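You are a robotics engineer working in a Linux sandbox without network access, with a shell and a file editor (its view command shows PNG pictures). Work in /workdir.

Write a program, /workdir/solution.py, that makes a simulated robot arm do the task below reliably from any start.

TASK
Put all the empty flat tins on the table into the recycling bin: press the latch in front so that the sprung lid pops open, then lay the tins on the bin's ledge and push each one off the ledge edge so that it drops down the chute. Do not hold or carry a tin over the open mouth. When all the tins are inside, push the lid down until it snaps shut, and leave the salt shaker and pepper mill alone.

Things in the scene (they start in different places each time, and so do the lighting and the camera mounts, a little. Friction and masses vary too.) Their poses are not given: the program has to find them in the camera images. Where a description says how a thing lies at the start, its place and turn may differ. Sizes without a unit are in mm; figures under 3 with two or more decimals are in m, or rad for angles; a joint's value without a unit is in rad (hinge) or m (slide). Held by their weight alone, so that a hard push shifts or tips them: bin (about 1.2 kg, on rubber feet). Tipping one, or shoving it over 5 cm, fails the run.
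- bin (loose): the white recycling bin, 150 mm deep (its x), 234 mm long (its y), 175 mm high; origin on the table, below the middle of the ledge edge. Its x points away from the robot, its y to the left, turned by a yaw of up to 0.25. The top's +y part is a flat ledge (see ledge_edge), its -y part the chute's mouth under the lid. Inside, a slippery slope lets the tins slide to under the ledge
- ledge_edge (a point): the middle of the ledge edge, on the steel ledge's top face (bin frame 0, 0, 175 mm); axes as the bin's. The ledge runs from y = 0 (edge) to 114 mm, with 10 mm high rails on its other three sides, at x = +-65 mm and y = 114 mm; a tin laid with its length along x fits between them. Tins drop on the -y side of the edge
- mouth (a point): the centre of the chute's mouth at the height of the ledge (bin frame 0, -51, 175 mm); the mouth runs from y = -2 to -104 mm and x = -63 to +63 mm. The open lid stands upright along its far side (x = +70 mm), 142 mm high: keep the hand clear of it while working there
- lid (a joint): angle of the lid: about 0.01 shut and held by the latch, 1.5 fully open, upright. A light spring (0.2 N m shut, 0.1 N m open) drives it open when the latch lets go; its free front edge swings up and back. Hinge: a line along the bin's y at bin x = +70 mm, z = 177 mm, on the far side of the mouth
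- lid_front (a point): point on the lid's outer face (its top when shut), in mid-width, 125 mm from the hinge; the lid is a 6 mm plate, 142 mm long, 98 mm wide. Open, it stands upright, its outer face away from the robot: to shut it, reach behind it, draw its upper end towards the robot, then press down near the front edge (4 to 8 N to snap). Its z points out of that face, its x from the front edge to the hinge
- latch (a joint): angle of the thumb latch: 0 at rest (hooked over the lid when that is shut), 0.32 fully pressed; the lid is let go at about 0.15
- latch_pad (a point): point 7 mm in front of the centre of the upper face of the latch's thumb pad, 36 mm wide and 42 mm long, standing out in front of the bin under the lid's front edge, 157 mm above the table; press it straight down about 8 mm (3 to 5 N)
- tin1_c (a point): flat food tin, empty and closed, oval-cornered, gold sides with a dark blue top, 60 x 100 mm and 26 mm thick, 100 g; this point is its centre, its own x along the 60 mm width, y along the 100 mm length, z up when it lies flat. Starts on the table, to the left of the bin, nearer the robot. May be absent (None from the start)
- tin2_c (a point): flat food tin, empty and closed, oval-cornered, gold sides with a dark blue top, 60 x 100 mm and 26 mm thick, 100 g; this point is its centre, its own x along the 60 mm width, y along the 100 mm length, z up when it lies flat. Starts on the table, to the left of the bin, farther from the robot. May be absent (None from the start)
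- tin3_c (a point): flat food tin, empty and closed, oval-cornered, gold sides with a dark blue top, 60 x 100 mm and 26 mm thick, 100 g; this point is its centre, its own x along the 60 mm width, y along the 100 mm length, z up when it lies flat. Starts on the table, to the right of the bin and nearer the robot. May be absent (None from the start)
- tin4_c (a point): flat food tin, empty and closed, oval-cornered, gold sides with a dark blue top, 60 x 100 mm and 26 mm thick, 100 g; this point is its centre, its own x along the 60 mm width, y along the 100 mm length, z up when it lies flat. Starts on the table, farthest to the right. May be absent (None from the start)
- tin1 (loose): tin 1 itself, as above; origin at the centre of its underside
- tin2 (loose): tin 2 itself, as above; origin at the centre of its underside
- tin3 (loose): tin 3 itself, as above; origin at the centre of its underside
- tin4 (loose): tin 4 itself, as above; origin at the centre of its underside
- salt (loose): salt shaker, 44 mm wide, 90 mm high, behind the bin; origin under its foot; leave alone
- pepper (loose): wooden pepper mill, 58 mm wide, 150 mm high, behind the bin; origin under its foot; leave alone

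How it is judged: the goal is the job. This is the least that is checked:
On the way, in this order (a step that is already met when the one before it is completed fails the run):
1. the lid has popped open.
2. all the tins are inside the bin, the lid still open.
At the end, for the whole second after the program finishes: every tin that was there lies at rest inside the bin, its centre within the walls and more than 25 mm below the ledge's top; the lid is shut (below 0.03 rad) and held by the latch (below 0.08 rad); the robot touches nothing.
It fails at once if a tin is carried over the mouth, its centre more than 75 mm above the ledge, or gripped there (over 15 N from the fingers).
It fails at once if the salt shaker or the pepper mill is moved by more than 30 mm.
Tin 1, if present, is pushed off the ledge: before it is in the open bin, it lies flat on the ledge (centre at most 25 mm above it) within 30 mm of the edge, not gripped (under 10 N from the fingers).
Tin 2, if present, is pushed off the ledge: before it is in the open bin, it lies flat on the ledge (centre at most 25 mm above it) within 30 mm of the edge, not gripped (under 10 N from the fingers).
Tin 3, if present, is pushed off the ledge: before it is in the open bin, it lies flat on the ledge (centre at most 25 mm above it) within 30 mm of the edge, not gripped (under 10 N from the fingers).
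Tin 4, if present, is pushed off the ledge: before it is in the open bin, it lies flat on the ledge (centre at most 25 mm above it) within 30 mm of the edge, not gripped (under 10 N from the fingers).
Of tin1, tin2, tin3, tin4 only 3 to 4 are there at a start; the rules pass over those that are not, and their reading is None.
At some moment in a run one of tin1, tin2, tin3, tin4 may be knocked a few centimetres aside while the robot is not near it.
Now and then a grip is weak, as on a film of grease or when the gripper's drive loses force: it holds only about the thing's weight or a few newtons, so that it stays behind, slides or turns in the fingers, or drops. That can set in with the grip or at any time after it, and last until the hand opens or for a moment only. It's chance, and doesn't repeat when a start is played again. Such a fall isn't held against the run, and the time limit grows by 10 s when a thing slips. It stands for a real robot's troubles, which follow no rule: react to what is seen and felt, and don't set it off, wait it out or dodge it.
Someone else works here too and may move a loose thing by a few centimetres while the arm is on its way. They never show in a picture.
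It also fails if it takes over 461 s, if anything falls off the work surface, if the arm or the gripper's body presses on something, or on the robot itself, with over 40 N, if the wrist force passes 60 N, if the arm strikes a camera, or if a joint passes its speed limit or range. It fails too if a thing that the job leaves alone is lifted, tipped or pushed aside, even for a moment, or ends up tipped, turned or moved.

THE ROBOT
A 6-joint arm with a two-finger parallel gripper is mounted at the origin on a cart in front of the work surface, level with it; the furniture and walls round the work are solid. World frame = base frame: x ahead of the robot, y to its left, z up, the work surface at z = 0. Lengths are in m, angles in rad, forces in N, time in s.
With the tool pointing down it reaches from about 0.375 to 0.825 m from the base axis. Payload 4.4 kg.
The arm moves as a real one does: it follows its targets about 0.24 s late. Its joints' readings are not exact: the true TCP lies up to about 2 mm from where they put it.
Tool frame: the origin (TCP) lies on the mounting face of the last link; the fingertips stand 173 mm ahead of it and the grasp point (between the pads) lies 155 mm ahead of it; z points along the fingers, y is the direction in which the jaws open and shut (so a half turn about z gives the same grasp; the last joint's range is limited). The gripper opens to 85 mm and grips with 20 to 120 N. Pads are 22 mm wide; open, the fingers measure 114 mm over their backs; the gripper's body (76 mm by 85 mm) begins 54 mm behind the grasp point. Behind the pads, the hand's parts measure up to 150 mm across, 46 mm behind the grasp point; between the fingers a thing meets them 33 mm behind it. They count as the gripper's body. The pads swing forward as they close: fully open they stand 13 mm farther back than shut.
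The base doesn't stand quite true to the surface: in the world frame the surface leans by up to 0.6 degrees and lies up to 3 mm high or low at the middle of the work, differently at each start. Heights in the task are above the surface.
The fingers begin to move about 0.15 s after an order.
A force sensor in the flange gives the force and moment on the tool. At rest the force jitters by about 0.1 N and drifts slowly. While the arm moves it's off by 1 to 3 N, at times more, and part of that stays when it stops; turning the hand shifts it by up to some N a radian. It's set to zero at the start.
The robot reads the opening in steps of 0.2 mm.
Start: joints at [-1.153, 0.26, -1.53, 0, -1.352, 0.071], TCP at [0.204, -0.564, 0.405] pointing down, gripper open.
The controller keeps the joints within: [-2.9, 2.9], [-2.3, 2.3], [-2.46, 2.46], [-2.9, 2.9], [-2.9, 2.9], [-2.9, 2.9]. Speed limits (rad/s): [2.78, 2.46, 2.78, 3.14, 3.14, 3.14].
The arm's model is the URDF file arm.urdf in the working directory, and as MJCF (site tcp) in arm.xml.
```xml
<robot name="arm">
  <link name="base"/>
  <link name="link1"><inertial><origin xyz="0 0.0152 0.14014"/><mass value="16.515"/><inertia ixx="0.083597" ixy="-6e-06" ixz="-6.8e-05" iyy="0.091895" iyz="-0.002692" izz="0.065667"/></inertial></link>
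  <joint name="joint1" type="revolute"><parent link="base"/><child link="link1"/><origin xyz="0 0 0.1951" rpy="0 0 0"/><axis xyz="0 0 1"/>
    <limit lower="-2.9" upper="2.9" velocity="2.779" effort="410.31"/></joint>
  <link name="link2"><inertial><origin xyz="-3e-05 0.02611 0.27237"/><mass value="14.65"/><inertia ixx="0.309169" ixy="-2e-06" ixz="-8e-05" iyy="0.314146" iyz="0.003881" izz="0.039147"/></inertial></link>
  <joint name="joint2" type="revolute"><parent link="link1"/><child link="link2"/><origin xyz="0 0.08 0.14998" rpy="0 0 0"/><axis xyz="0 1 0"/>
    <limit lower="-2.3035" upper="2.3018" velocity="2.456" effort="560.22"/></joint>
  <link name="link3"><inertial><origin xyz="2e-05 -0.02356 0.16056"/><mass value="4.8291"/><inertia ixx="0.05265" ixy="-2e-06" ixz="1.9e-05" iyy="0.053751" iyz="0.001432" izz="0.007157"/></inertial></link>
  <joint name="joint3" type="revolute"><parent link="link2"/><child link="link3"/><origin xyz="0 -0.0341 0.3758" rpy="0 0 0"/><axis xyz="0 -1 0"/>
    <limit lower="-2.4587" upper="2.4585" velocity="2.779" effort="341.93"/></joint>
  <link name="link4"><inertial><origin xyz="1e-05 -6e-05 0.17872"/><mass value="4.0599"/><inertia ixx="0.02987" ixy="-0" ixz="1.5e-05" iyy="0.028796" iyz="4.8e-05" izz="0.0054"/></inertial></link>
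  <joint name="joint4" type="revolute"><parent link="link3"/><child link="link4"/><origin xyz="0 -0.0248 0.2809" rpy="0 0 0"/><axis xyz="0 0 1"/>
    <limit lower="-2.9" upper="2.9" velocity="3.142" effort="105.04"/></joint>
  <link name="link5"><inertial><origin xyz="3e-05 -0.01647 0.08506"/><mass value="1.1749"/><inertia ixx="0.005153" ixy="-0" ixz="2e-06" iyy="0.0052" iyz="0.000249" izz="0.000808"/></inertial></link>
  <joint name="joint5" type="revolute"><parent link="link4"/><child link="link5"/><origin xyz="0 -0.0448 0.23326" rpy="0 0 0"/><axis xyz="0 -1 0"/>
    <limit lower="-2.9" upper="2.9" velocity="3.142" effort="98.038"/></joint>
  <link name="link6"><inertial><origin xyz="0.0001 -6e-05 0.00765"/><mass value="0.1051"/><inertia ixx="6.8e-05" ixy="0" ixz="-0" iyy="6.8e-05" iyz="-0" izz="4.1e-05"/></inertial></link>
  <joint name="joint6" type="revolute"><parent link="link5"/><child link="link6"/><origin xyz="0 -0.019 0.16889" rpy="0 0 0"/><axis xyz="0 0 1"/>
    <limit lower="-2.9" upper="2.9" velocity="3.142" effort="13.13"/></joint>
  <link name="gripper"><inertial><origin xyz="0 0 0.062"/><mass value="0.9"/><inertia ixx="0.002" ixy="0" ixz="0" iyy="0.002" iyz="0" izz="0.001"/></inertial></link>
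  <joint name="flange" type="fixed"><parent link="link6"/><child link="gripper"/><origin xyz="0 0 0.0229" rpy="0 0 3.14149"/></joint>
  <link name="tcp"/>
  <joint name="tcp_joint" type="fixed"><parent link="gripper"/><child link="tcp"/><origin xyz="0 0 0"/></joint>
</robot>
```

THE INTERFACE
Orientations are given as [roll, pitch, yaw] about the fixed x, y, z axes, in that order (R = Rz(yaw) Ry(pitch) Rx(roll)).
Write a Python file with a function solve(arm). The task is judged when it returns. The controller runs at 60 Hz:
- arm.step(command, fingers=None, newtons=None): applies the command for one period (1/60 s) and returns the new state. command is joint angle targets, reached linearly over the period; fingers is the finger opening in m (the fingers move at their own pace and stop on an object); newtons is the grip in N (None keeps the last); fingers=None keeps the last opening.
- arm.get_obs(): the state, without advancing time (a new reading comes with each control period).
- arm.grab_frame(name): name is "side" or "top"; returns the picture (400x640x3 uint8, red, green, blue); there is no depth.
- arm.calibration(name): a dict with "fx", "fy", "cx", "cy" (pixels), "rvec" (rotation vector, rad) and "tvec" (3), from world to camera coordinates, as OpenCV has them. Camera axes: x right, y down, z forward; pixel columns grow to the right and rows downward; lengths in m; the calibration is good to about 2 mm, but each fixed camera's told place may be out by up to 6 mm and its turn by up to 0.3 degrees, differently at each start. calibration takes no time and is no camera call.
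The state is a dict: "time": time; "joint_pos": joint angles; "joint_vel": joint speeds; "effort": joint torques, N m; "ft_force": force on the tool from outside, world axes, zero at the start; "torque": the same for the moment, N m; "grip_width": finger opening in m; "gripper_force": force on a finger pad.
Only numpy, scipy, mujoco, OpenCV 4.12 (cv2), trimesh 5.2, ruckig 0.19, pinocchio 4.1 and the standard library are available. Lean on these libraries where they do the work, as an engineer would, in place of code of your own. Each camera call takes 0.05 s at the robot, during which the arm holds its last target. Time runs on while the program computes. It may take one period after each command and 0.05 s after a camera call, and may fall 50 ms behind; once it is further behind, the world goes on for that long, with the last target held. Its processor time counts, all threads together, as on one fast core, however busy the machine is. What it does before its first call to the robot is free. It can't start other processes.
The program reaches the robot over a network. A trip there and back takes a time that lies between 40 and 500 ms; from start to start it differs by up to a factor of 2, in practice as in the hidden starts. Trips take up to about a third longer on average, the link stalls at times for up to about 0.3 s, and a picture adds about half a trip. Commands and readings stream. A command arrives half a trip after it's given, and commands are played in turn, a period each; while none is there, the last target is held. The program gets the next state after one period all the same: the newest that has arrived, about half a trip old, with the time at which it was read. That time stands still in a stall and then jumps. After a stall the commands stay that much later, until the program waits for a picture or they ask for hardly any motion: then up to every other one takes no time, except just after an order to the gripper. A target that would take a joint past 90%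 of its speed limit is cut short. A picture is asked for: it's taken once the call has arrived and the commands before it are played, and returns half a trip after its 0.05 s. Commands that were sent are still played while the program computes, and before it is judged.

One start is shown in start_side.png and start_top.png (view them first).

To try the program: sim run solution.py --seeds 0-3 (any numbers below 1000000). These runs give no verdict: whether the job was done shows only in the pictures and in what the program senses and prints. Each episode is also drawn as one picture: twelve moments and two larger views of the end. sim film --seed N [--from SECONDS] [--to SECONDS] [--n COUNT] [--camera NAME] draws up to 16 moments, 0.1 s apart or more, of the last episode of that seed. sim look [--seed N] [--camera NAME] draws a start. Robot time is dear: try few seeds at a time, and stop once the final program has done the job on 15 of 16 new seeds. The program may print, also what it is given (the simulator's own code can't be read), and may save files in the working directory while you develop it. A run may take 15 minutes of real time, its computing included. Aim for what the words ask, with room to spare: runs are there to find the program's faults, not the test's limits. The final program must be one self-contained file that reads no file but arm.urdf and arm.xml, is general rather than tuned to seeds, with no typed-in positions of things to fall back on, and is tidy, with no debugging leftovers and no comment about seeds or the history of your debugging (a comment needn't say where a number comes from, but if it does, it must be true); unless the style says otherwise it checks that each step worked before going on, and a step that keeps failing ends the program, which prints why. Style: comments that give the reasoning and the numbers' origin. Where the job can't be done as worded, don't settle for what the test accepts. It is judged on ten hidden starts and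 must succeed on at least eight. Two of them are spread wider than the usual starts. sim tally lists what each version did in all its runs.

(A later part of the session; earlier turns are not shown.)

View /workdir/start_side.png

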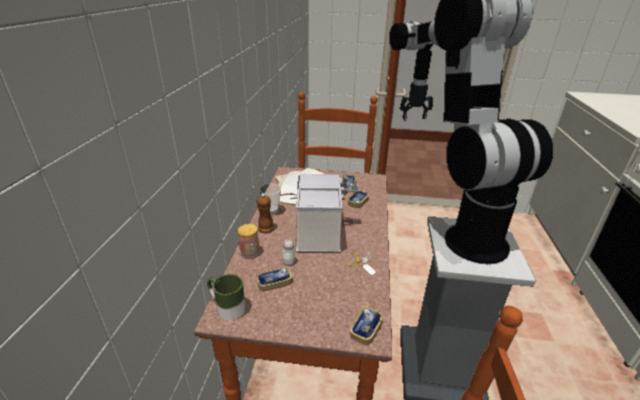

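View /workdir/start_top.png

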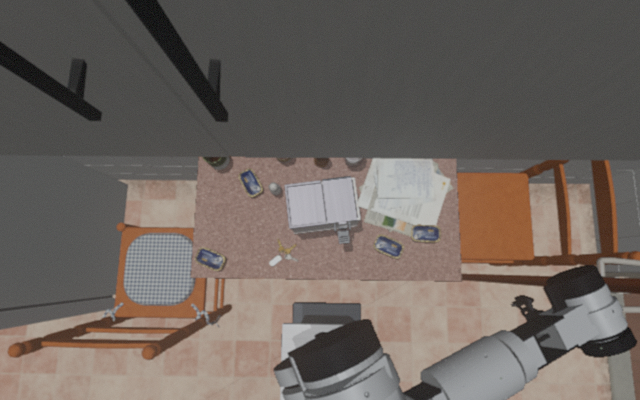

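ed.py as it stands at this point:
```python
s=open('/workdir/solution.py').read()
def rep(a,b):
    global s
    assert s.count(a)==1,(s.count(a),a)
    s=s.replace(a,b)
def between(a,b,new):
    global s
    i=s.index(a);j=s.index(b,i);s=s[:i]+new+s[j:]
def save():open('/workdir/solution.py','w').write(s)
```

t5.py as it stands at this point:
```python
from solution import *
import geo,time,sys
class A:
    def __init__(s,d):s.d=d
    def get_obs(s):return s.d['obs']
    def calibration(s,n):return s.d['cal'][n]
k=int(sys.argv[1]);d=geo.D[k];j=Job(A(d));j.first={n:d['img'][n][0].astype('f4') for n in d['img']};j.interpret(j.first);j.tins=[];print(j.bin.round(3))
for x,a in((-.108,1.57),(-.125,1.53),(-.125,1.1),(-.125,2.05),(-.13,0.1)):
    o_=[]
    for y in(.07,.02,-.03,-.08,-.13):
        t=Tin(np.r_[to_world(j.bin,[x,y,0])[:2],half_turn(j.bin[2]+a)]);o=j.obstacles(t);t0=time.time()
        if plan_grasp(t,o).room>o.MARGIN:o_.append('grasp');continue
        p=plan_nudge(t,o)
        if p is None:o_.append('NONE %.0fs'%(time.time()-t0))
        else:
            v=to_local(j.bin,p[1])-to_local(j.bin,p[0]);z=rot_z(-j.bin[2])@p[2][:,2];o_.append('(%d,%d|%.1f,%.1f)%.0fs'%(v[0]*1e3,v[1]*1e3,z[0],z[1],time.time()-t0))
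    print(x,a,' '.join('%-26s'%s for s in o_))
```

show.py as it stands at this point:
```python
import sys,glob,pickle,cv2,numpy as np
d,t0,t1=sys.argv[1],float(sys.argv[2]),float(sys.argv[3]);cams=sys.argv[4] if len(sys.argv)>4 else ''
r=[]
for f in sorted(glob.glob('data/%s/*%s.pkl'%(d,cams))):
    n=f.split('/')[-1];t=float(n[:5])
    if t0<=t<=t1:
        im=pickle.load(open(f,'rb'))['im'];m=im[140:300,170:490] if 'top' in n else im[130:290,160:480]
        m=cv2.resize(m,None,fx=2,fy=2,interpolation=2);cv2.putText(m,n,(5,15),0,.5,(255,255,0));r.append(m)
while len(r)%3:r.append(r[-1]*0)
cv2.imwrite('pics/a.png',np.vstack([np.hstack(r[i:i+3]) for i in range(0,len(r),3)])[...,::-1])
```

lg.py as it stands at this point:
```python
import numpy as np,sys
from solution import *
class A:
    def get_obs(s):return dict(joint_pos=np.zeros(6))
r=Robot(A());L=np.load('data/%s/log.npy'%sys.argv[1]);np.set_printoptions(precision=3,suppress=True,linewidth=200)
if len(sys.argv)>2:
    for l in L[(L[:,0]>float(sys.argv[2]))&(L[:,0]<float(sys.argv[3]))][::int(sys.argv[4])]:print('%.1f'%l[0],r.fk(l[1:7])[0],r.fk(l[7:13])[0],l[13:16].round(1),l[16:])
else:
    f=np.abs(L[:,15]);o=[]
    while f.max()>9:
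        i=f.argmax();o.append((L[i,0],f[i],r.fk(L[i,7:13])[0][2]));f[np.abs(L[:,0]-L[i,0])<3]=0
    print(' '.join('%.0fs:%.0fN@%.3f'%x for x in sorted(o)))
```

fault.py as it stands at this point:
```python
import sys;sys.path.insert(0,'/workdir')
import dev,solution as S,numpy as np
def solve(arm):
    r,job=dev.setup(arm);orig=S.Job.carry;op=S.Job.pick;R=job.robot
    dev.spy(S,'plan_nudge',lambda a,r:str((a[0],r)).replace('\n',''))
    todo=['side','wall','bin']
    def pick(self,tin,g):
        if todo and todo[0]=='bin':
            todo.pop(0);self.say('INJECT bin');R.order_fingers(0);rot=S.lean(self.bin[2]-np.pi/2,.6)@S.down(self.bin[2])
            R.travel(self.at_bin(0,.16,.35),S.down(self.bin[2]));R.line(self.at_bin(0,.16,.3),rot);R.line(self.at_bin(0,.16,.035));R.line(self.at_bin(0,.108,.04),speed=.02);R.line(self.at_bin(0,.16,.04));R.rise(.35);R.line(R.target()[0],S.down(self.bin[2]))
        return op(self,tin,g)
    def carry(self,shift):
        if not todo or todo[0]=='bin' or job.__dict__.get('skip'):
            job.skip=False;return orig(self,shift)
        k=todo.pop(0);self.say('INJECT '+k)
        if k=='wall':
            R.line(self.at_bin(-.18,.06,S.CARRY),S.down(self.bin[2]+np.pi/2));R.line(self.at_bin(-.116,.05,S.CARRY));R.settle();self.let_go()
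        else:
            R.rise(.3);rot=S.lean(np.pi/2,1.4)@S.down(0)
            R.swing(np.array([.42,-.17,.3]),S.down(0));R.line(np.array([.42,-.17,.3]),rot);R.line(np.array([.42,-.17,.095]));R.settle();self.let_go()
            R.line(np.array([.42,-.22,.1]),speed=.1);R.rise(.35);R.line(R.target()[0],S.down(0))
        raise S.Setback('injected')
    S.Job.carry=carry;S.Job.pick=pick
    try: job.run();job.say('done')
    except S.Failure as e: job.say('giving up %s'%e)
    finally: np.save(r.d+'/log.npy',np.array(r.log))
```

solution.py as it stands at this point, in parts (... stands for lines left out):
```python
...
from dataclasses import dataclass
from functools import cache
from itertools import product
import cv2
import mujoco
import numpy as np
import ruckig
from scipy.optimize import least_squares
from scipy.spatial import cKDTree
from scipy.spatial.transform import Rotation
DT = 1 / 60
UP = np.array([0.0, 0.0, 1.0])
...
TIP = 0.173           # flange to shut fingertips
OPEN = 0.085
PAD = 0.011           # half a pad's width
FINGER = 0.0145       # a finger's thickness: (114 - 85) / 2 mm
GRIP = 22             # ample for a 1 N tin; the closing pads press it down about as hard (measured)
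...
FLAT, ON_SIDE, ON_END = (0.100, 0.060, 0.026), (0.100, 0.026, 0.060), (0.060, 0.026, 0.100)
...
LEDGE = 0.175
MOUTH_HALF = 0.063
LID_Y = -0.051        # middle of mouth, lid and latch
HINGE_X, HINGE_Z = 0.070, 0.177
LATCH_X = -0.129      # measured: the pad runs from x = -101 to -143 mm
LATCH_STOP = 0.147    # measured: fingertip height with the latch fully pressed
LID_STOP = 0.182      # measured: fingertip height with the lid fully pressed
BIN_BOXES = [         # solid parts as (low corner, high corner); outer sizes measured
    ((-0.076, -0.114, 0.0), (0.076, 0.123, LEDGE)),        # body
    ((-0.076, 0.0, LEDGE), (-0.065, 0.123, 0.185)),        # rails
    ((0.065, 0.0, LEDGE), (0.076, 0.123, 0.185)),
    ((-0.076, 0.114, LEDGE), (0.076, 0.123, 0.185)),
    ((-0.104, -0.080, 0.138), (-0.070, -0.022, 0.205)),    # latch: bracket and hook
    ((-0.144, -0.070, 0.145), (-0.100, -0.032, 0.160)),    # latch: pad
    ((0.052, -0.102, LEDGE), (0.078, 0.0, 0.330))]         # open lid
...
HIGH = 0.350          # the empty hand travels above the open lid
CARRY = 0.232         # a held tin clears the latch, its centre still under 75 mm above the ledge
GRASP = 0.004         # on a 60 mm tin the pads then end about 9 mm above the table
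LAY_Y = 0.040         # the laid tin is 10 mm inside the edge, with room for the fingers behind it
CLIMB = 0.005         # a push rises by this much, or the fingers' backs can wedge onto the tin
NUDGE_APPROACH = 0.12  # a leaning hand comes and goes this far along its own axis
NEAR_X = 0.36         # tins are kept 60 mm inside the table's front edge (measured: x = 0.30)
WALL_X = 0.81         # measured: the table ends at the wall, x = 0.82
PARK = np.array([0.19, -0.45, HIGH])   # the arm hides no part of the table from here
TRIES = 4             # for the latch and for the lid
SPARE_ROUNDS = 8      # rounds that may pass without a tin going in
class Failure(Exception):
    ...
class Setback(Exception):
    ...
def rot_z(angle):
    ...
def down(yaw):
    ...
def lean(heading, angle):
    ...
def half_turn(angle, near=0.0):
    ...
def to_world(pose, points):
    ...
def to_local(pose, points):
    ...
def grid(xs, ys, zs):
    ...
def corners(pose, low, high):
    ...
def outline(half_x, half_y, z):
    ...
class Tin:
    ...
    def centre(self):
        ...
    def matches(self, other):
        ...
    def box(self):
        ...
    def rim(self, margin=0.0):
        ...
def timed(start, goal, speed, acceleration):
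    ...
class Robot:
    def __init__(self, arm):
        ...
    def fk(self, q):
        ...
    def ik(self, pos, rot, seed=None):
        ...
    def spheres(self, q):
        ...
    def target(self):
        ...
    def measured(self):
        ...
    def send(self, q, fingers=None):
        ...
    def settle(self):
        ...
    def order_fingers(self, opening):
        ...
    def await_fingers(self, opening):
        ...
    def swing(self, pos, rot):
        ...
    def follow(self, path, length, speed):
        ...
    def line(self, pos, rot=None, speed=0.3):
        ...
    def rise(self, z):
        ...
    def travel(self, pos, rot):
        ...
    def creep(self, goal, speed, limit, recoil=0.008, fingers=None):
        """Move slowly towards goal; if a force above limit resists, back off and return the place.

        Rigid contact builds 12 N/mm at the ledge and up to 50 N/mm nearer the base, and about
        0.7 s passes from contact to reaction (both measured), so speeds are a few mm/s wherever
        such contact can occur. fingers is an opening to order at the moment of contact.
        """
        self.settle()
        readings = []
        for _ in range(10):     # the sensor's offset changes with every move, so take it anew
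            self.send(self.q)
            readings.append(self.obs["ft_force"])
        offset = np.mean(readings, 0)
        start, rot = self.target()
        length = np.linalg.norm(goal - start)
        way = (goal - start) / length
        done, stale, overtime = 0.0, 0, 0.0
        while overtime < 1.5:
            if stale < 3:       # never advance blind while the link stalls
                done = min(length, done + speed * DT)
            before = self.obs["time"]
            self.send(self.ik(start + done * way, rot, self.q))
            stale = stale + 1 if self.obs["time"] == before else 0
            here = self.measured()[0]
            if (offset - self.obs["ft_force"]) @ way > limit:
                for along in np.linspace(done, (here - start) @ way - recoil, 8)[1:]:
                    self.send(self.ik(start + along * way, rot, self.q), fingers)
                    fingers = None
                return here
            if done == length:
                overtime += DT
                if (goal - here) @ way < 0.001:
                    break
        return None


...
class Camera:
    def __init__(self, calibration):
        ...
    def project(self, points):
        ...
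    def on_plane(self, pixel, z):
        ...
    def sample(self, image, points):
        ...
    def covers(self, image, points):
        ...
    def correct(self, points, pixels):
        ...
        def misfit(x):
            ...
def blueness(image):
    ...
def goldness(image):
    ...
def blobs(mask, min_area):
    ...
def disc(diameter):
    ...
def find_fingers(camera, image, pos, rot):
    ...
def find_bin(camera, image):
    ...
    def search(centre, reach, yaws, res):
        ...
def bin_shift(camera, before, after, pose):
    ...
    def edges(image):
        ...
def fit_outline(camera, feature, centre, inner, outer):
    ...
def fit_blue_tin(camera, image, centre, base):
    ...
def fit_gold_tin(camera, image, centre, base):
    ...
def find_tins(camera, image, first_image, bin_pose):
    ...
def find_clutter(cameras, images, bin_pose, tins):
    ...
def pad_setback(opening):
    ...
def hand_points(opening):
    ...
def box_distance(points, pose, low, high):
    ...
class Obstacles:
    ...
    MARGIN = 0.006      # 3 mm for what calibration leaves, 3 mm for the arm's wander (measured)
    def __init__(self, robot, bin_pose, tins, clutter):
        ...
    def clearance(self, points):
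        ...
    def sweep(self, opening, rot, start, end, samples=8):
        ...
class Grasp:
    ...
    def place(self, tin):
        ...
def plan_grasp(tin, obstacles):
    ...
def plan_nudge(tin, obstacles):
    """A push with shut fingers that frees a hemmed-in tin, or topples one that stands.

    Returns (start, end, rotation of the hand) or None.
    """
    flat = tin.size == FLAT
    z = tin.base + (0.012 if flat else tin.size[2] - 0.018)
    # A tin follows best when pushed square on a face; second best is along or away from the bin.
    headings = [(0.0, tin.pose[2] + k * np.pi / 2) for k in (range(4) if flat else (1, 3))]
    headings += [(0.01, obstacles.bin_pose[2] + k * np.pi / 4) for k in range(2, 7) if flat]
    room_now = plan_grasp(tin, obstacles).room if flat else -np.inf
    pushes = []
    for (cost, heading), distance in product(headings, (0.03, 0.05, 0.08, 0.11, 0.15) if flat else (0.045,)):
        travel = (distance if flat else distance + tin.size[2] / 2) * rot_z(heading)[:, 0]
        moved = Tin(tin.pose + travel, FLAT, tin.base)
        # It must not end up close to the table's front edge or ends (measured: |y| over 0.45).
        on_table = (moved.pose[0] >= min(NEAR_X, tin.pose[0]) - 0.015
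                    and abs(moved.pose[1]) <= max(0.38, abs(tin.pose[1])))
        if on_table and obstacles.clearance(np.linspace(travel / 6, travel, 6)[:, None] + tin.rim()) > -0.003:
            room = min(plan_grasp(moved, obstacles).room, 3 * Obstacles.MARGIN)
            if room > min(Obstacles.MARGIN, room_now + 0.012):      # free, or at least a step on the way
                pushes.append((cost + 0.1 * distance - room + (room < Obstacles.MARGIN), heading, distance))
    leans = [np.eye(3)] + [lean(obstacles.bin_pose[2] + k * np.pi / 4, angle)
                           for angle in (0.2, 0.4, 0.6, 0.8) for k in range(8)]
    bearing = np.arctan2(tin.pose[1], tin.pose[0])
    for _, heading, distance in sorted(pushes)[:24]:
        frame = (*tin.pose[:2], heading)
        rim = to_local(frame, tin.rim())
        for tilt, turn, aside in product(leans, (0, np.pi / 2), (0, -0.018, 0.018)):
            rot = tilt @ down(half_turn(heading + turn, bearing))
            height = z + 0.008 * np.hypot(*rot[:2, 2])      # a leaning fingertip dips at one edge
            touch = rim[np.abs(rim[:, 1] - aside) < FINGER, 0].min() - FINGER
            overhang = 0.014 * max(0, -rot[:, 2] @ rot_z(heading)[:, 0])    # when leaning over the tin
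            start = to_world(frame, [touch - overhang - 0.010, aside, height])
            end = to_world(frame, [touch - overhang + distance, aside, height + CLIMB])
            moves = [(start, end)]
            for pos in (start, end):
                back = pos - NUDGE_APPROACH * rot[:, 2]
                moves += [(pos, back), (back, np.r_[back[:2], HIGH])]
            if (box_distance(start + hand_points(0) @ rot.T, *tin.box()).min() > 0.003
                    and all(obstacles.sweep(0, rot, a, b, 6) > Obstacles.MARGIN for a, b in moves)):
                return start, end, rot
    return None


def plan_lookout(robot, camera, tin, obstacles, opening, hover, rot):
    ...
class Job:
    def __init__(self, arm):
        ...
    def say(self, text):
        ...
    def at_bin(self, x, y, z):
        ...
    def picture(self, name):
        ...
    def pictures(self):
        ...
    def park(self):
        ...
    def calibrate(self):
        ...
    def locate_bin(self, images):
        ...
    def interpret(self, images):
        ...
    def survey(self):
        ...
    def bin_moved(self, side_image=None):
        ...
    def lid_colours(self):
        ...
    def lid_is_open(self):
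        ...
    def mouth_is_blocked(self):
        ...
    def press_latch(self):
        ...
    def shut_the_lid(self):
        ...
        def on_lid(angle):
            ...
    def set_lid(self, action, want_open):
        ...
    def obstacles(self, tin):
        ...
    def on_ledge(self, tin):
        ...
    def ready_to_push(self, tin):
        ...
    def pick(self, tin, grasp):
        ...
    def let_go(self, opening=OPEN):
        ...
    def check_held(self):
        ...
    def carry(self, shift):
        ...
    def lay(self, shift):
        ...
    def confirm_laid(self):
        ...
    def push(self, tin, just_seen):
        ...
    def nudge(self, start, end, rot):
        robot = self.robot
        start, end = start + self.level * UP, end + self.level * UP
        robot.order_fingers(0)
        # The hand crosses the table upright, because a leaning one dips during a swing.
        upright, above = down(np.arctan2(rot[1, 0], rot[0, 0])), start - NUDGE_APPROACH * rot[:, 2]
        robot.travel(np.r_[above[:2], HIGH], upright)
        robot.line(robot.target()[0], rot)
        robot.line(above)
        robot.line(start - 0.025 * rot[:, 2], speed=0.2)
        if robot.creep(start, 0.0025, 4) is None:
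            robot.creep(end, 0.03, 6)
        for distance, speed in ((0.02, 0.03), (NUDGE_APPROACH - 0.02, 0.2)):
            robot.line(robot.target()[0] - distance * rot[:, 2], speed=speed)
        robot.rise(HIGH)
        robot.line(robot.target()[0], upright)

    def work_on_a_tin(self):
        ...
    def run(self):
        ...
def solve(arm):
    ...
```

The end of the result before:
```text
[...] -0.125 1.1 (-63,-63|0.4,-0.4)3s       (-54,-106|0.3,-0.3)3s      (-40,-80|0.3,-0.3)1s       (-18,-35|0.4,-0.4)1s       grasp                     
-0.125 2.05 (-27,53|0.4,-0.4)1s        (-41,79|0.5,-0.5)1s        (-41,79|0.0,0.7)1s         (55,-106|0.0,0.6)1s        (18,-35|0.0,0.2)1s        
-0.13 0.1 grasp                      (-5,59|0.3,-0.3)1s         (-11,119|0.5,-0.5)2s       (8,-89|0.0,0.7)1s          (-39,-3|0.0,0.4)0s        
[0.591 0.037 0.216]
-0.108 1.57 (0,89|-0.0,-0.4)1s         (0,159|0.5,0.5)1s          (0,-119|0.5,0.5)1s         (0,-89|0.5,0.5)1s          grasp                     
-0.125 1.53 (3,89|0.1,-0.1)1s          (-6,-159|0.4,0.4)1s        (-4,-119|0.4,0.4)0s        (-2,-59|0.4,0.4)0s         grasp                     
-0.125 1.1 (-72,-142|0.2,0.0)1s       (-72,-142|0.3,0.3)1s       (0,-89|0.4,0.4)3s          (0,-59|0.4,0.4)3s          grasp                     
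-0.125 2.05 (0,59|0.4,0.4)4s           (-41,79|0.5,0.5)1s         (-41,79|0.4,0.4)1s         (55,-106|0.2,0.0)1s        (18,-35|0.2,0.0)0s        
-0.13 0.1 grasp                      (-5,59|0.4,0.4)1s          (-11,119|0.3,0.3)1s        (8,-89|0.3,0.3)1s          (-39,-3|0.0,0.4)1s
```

```bash
cd /workdir; python - <<'E'
from ed import *
rep("    room_now = plan_grasp(tin, obstacles).room if flat else -np.inf\n","")
between("            if room > min(Obstacles.MARGIN, room_now","    leans = [np.eye(3)]","""            if room > Obstacles.MARGIN:         # frees it: the shorter the better
                pushes.append((cost - room + 0.1 * distance, heading, distance))
            elif distance > 0.06 or not flat:   # only a step on the way: the longer the better
                pushes.append((1 + cost - room - 0.5 * distance, heading, distance))
""")
rep("sorted(pushes)[:24]","sorted(pushes)")
save()
E
for k in 5 8 1 9; do OMP_NUM_THREADS=1 python t5.py $k > o$k.txt & done; wait; cat o5.txt o8.txt o1.txt o9.txt
```

```text
[ 0.583  0.015 -0.112]
-0.108 1.57 (0,89|-0.0,-0.4)1s         (0,-119|0.4,-0.4)7s        NONE 7s                    (-84,84|0.0,0.6)3s         grasp                     
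-0.125 1.53 (3,89|0.1,-0.1)1s          (-4,-119|0.3,-0.3)5s       (-6,-159|0.2,-0.0)2s       (-1,-39|-0.0,-0.7)3s       grasp                     
-0.125 1.1 (-72,-142|-0.0,-0.2)2s     (0,-119|-0.0,-0.7)5s       (0,-90|-0.0,-0.7)2s        (0,-39|-0.0,-0.7)3s        grasp                     
-0.125 2.05 (-27,53|0.4,-0.4)1s        (0,-120|0.3,-0.3)8s        (-41,79|0.0,0.7)1s         (55,-106|0.1,0.1)1s        (18,-35|0.1,0.1)0s        
-0.13 0.1 grasp                      (0,60|-0.0,-0.6)5s         (0,-159|0.2,-0.0)6s        (8,-89|0.3,0.3)1s          (-39,-3|0.0,0.4)1s        
[0.576 0.136 0.144]
-0.108 1.57 (0,89|-0.0,-0.4)1s         (0,-89|-0.0,-0.4)10s       NONE 6s                    (-84,84|0.4,0.4)3s         grasp                     
-0.125 1.53 (3,89|0.1,-0.1)1s          (-4,-119|0.3,-0.3)8s       (-6,-159|0.2,-0.0)2s       (-1,-39|-0.0,-0.7)3s       grasp                     
-0.125 1.1 (-72,-142|-0.0,-0.2)1s     (-72,-142|0.3,0.3)1s       (0,-90|-0.0,-0.7)3s        (0,-40|-0.0,-0.7)5s        grasp                     
-0.125 2.05 (-27,53|0.4,-0.4)1s        (0,-120|0.3,-0.3)8s        (-41,79|0.0,0.7)1s         (55,-106|0.2,-0.0)1s       (18,-35|0.2,-0.0)0s       
-0.13 0.1 grasp                      (0,60|-0.0,-0.6)5s         (-11,119|0.3,0.3)1s        (8,-89|0.3,0.3)2s          (-39,-3|0.0,0.4)1s        
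[ 0.605  0.085 -0.248]
-0.108 1.57 (0,89|0.4,-0.0)1s          (0,159|0.4,-0.4)1s         (0,-119|0.5,-0.5)1s        (0,-89|0.5,-0.5)1s         grasp                     
-0.125 1.53 (3,89|0.1,-0.1)1s          (6,159|0.4,-0.4)2s         (-4,-119|0.4,-0.4)1s       (-2,-59|0.4,-0.4)1s        grasp                     
-0.125 1.1 (-72,-142|0.2,-0.0)2s      (-72,-142|0.3,-0.3)2s      (-40,-80|0.3,-0.3)0s       (-18,-35|0.4,-0.4)1s       grasp                     
-0.125 2.05 (-27,53|0.4,-0.4)1s        (-41,79|0.5,-0.5)1s        (-41,79|0.0,0.7)1s         (55,-106|0.2,-0.0)1s       (18,-35|0.2,-0.0)0s       
-0.13 0.1 grasp                      (-5,59|0.3,-0.3)1s         (-11,119|0.4,-0.4)1s       (8,-89|0.4,-0.4)1s         (-39,-3|0.0,0.4)0s        
[0.629 0.065 0.128]
-0.108 1.57 (0,89|0.0,-0.4)1s          (0,159|0.5,0.5)1s          (0,-119|0.5,0.5)1s         (0,-89|0.5,0.5)1s          grasp                     
-0.125 1.53 (3,89|0.1,-0.1)1s          (-6,-159|0.4,0.4)2s        (-4,-119|0.4,0.4)1s        (-2,-59|0.4,0.4)1s         grasp                     
-0.125 1.1 (-72,-142|0.2,-0.0)2s      (-72,-142|0.3,0.3)2s       (-40,-80|0.3,-0.3)0s       (-54,-106|0.3,-0.3)2s      grasp                     
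-0.125 2.05 (-27,53|0.4,-0.4)1s        (-41,79|0.5,0.5)1s         (-41,79|0.4,0.4)1s         (55,-106|0.2,-0.0)1s       (18,-35|0.2,-0.0)1s       
-0.13 0.1 grasp                      (-5,59|0.3,-0.3)1s         (-11,119|0.3,0.3)1s        (8,-89|0.3,0.3)1s          (-39,-3|0.0,0.4)0s
```

```bash
cd /workdir; python - <<'E'
from ed import *
rep("""            if (offset - self.obs["ft_force"]) @ way > limit:
""","""            force = self.obs["ft_force"] - offset
            if -force @ way > limit or np.linalg.norm(force) > limit + 8:
""")
rep("if a force above limit resists, back off and return the place.","""if a force above limit resists, or a clearly larger one acts
        from any side, back off and return the place.""")
rep("robot.creep(end, 0.03, 6)","robot.creep(end, 0.02, 6)")
save()
s=open('fault.py').read()
s=s.replace("todo=['side','wall','bin']","todo=['end','wall']").replace("        return op(self,tin,g)","        if todo and todo[0]=='end':g.shift=.024\n        return op(self,tin,g)")
s=s.replace("S.lean(np.pi/2,1.4)@S.down(0)","S.lean(np.pi/2,1.56)@S.down(np.pi/2)").replace("R.swing(np.array([.42,-.17,.3]),S.down(0))","R.swing(np.array([.42,-.17,.3]),S.down(np.pi/2))").replace("[.42,-.17,.095]","[.42,-.17,.079]").replace("R.line(R.target()[0],S.down(0))","R.line(R.target()[0],S.down(np.pi/2))").replace("-.116,.05","-.116,.045")
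open('fault.py','w').write(s)
from solution import *
class A:
    def get_obs(s):return dict(joint_pos=np.zeros(6))
r=Robot(A());q=r.ik(np.array([.42,-.17,.3]),down(np.pi/2))
for a,y,z in [(.4,-.17,.3),(.8,-.17,.3),(1.2,-.17,.3),(1.56,-.17,.3),(1.56,-.17,.079),(1.56,-.22,.1),(1.56,-.22,.35)]:
    q=r.ik(np.array([.42,y,z]),lean(np.pi/2,a)@down(np.pi/2),q);print(q.round(2),r.spheres(q)[0][-8:][[0,-1]].round(2).tolist())
E
time sim run fault.py --seeds 5 | tee out.txt; python show.py $(grep -o 'r[0-9]\{5\}' out.txt | head -1) 30 500 top;  python lg.py $(grep -o 'r[0-9]\{5\}' out.txt | head -1)
```

View /workdir/pics/a.png

```text
[-0.56  0.04 -1.66  0.34 -1.66 -2.14] [[0.48, -0.22, 0.68], [0.42, -0.31, 0.64]]
[-0.75  0.29 -1.51  0.59 -1.89 -2.29] [[0.5, -0.37, 0.62], [0.42, -0.43, 0.55]]
[-0.85  0.56 -1.39  0.8  -2.11 -2.34] [[0.5, -0.48, 0.51], [0.42, -0.51, 0.43]]
[-0.89  0.78 -1.32  1.   -2.29 -2.33] [[0.5, -0.53, 0.39], [0.42, -0.53, 0.3]]
[-0.87  1.2  -1.16  0.86 -2.14 -2.58] [[0.52, -0.53, 0.15], [0.42, -0.53, 0.08]]
[-0.92  1.23 -1.03  0.87 -2.22 -2.51] [[0.52, -0.58, 0.17], [0.42, -0.58, 0.1]]
[-0.93  0.8  -1.18  1.07 -2.4  -2.2 ] [[0.49, -0.58, 0.45], [0.42, -0.58, 0.35]]
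seed 5: ran (406.84 s, 14.38 s of it while the program computed)
  peaks (forces smoothed over 0.04 s; joint_speed as a share of its limit): {'wrist_N': 23.86, 'joint_speed': 0.43}; upsets: ['tin4 knocked at 64.9 s']
  printed:
    /workdir/data/r26605
      13.6 s  top camera: fingers seen 3 times
      13.6 s  side camera: fingers seen 2 times
             calibrate [array([ 0.374, -0.062]), array([-0.383,  0.013])]
      16.7 s  bin at [ 0.583  0.016 -0.112], 3 tins
             creep 30.3 0.1464
             lid_is_open [0.256 0.418][ 0.582  0.016 -0.112]
      34.6 s  the lid is open
             pick 54.1 [ 0.409 -0.408 -1.822] (0.1, 0.06, 0.026) sh 0.024 room 0.207
      54.1 s  INJECT end
      67.2 s  injected
      70.9 s  tins left: 3
             pick 90.6 [0.624 0.339 0.72 ] (0.1, 0.06, 0.026) sh 0.000 room 0.071
      90.6 s  INJECT wall
      95.2 s  injected
     100.6 s  tins left: 3
             pick 120.2 [0.511 0.25  0.82 ] (0.1, 0.06, 0.026) sh 0.000 room 0.045
             creep 137.8 0.1776
             fit_blue_tin [-0.002  0.046 -0.01 ]
     153.2 s  tins left: 2
             pick 172.1 [ 0.418 -0.161 -1.142] (0.1, 0.06, 0.026) sh 0.000 room 0.032
             creep 189.0 0.1815
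             fit_blue_tin [0.001 0.046 0.01 ]
     206.1 s  tins left: 1
             plan_nudge (Tin(pose=array([0.462, 0.039, 1.54 ]), size=(0.1, 0.06, 0.026), base=0.0), (array([0.447, 0.114, 0.018]), array([ 0.443, -0.006,  0.023]), array([[ 0.997,  0.003, -0.08 ],       [-0.055, -0.699, -0.713],       [-0.058,  0.715, -0.697]])))
     206.1 s  no room to grip a tin as it lies: pushing it clear
     241.2 s  tins left: 1
             plan_nudge (Tin(pose=array([ 0.465, -0.06 , -1.502]), size=(0.1, 0.06, 0.026), base=0.0), (array([ 0.498, -0.129,  0.015]), array([ 0.423, -0.036,  0.02 ]), array([[ 0.72 ,  0.624,  0.304],       [ 0.574, -0.782,  0.243],       [ 0.389,  0.   , -0.921]])))
     241.2 s  no room to grip a tin as it lies: pushing it clear
     273.5 s  tins left: 1
             plan_nudge (Tin(pose=array([0.427, 0.029, 1.1  ]), size=(0.1, 0.06, 0.026), base=0.0), (array([0.446, 0.106, 0.014]), array([0.405, 0.026, 0.019]), array([[ 0.885, -0.439,  0.155],       [-0.459, -0.88 ,  0.124],       [ 0.082, -0.181, -0.98 ]])))
     273.5 s  no room to grip a tin as it lies: pushing it clear
     304.4 s  tins left: 1
             plan_nudge (Tin(pose=array([ 0.417, -0.037, -1.462]), size=(0.1, 0.06, 0.026), base=0.0), (array([0.391, 0.036, 0.014]), array([ 0.401, -0.053,  0.019]), array([[ 0.117, -0.981,  0.155],       [-0.987, -0.098,  0.124],       [-0.106, -0.168, -0.98 ]])))
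     304.4 s  no room to grip a tin as it lies: pushing it clear
     334.8 s  tins left: 1
             plan_nudge (Tin(pose=array([ 0.448, -0.094, -0.942]), size=(0.1, 0.06, 0.026), base=0.0), (array([ 0.404, -0.034,  0.014]), array([ 0.457, -0.107,  0.019]), array([[ 0.793,  0.589,  0.155],       [ 0.576, -0.808,  0.124],       [ 0.198, -0.009, -0.98 ]])))
     334.8 s  no room to grip a tin as it lies: pushing it clear
     364.9 s  tins left: 1
             creep 381.8 0.0084
     381.8 s  a finger met something on the way down
     386.4 s  tins left: 1
             creep 399.9 0.0122
     399.9 s  a finger met something on the way down
     404.5 s  tins left: 1
     404.5 s  giving up 1 tins are still outside after 8 extra rounds
seed 5 drawn, picture: /workdir/pics/film_22_5.png
1 run
13s:13N@0.298 31s:15N@0.146 53s:25N@0.003 61s:15N@0.114 65s:14N@0.163 89s:19N@0.003 119s:18N@0.003 138s:22N@0.177 171s:22N@0.003 400s:13N@0.011

real	10m17.111s
user	0m0.032s
sys	0m0.008s
```

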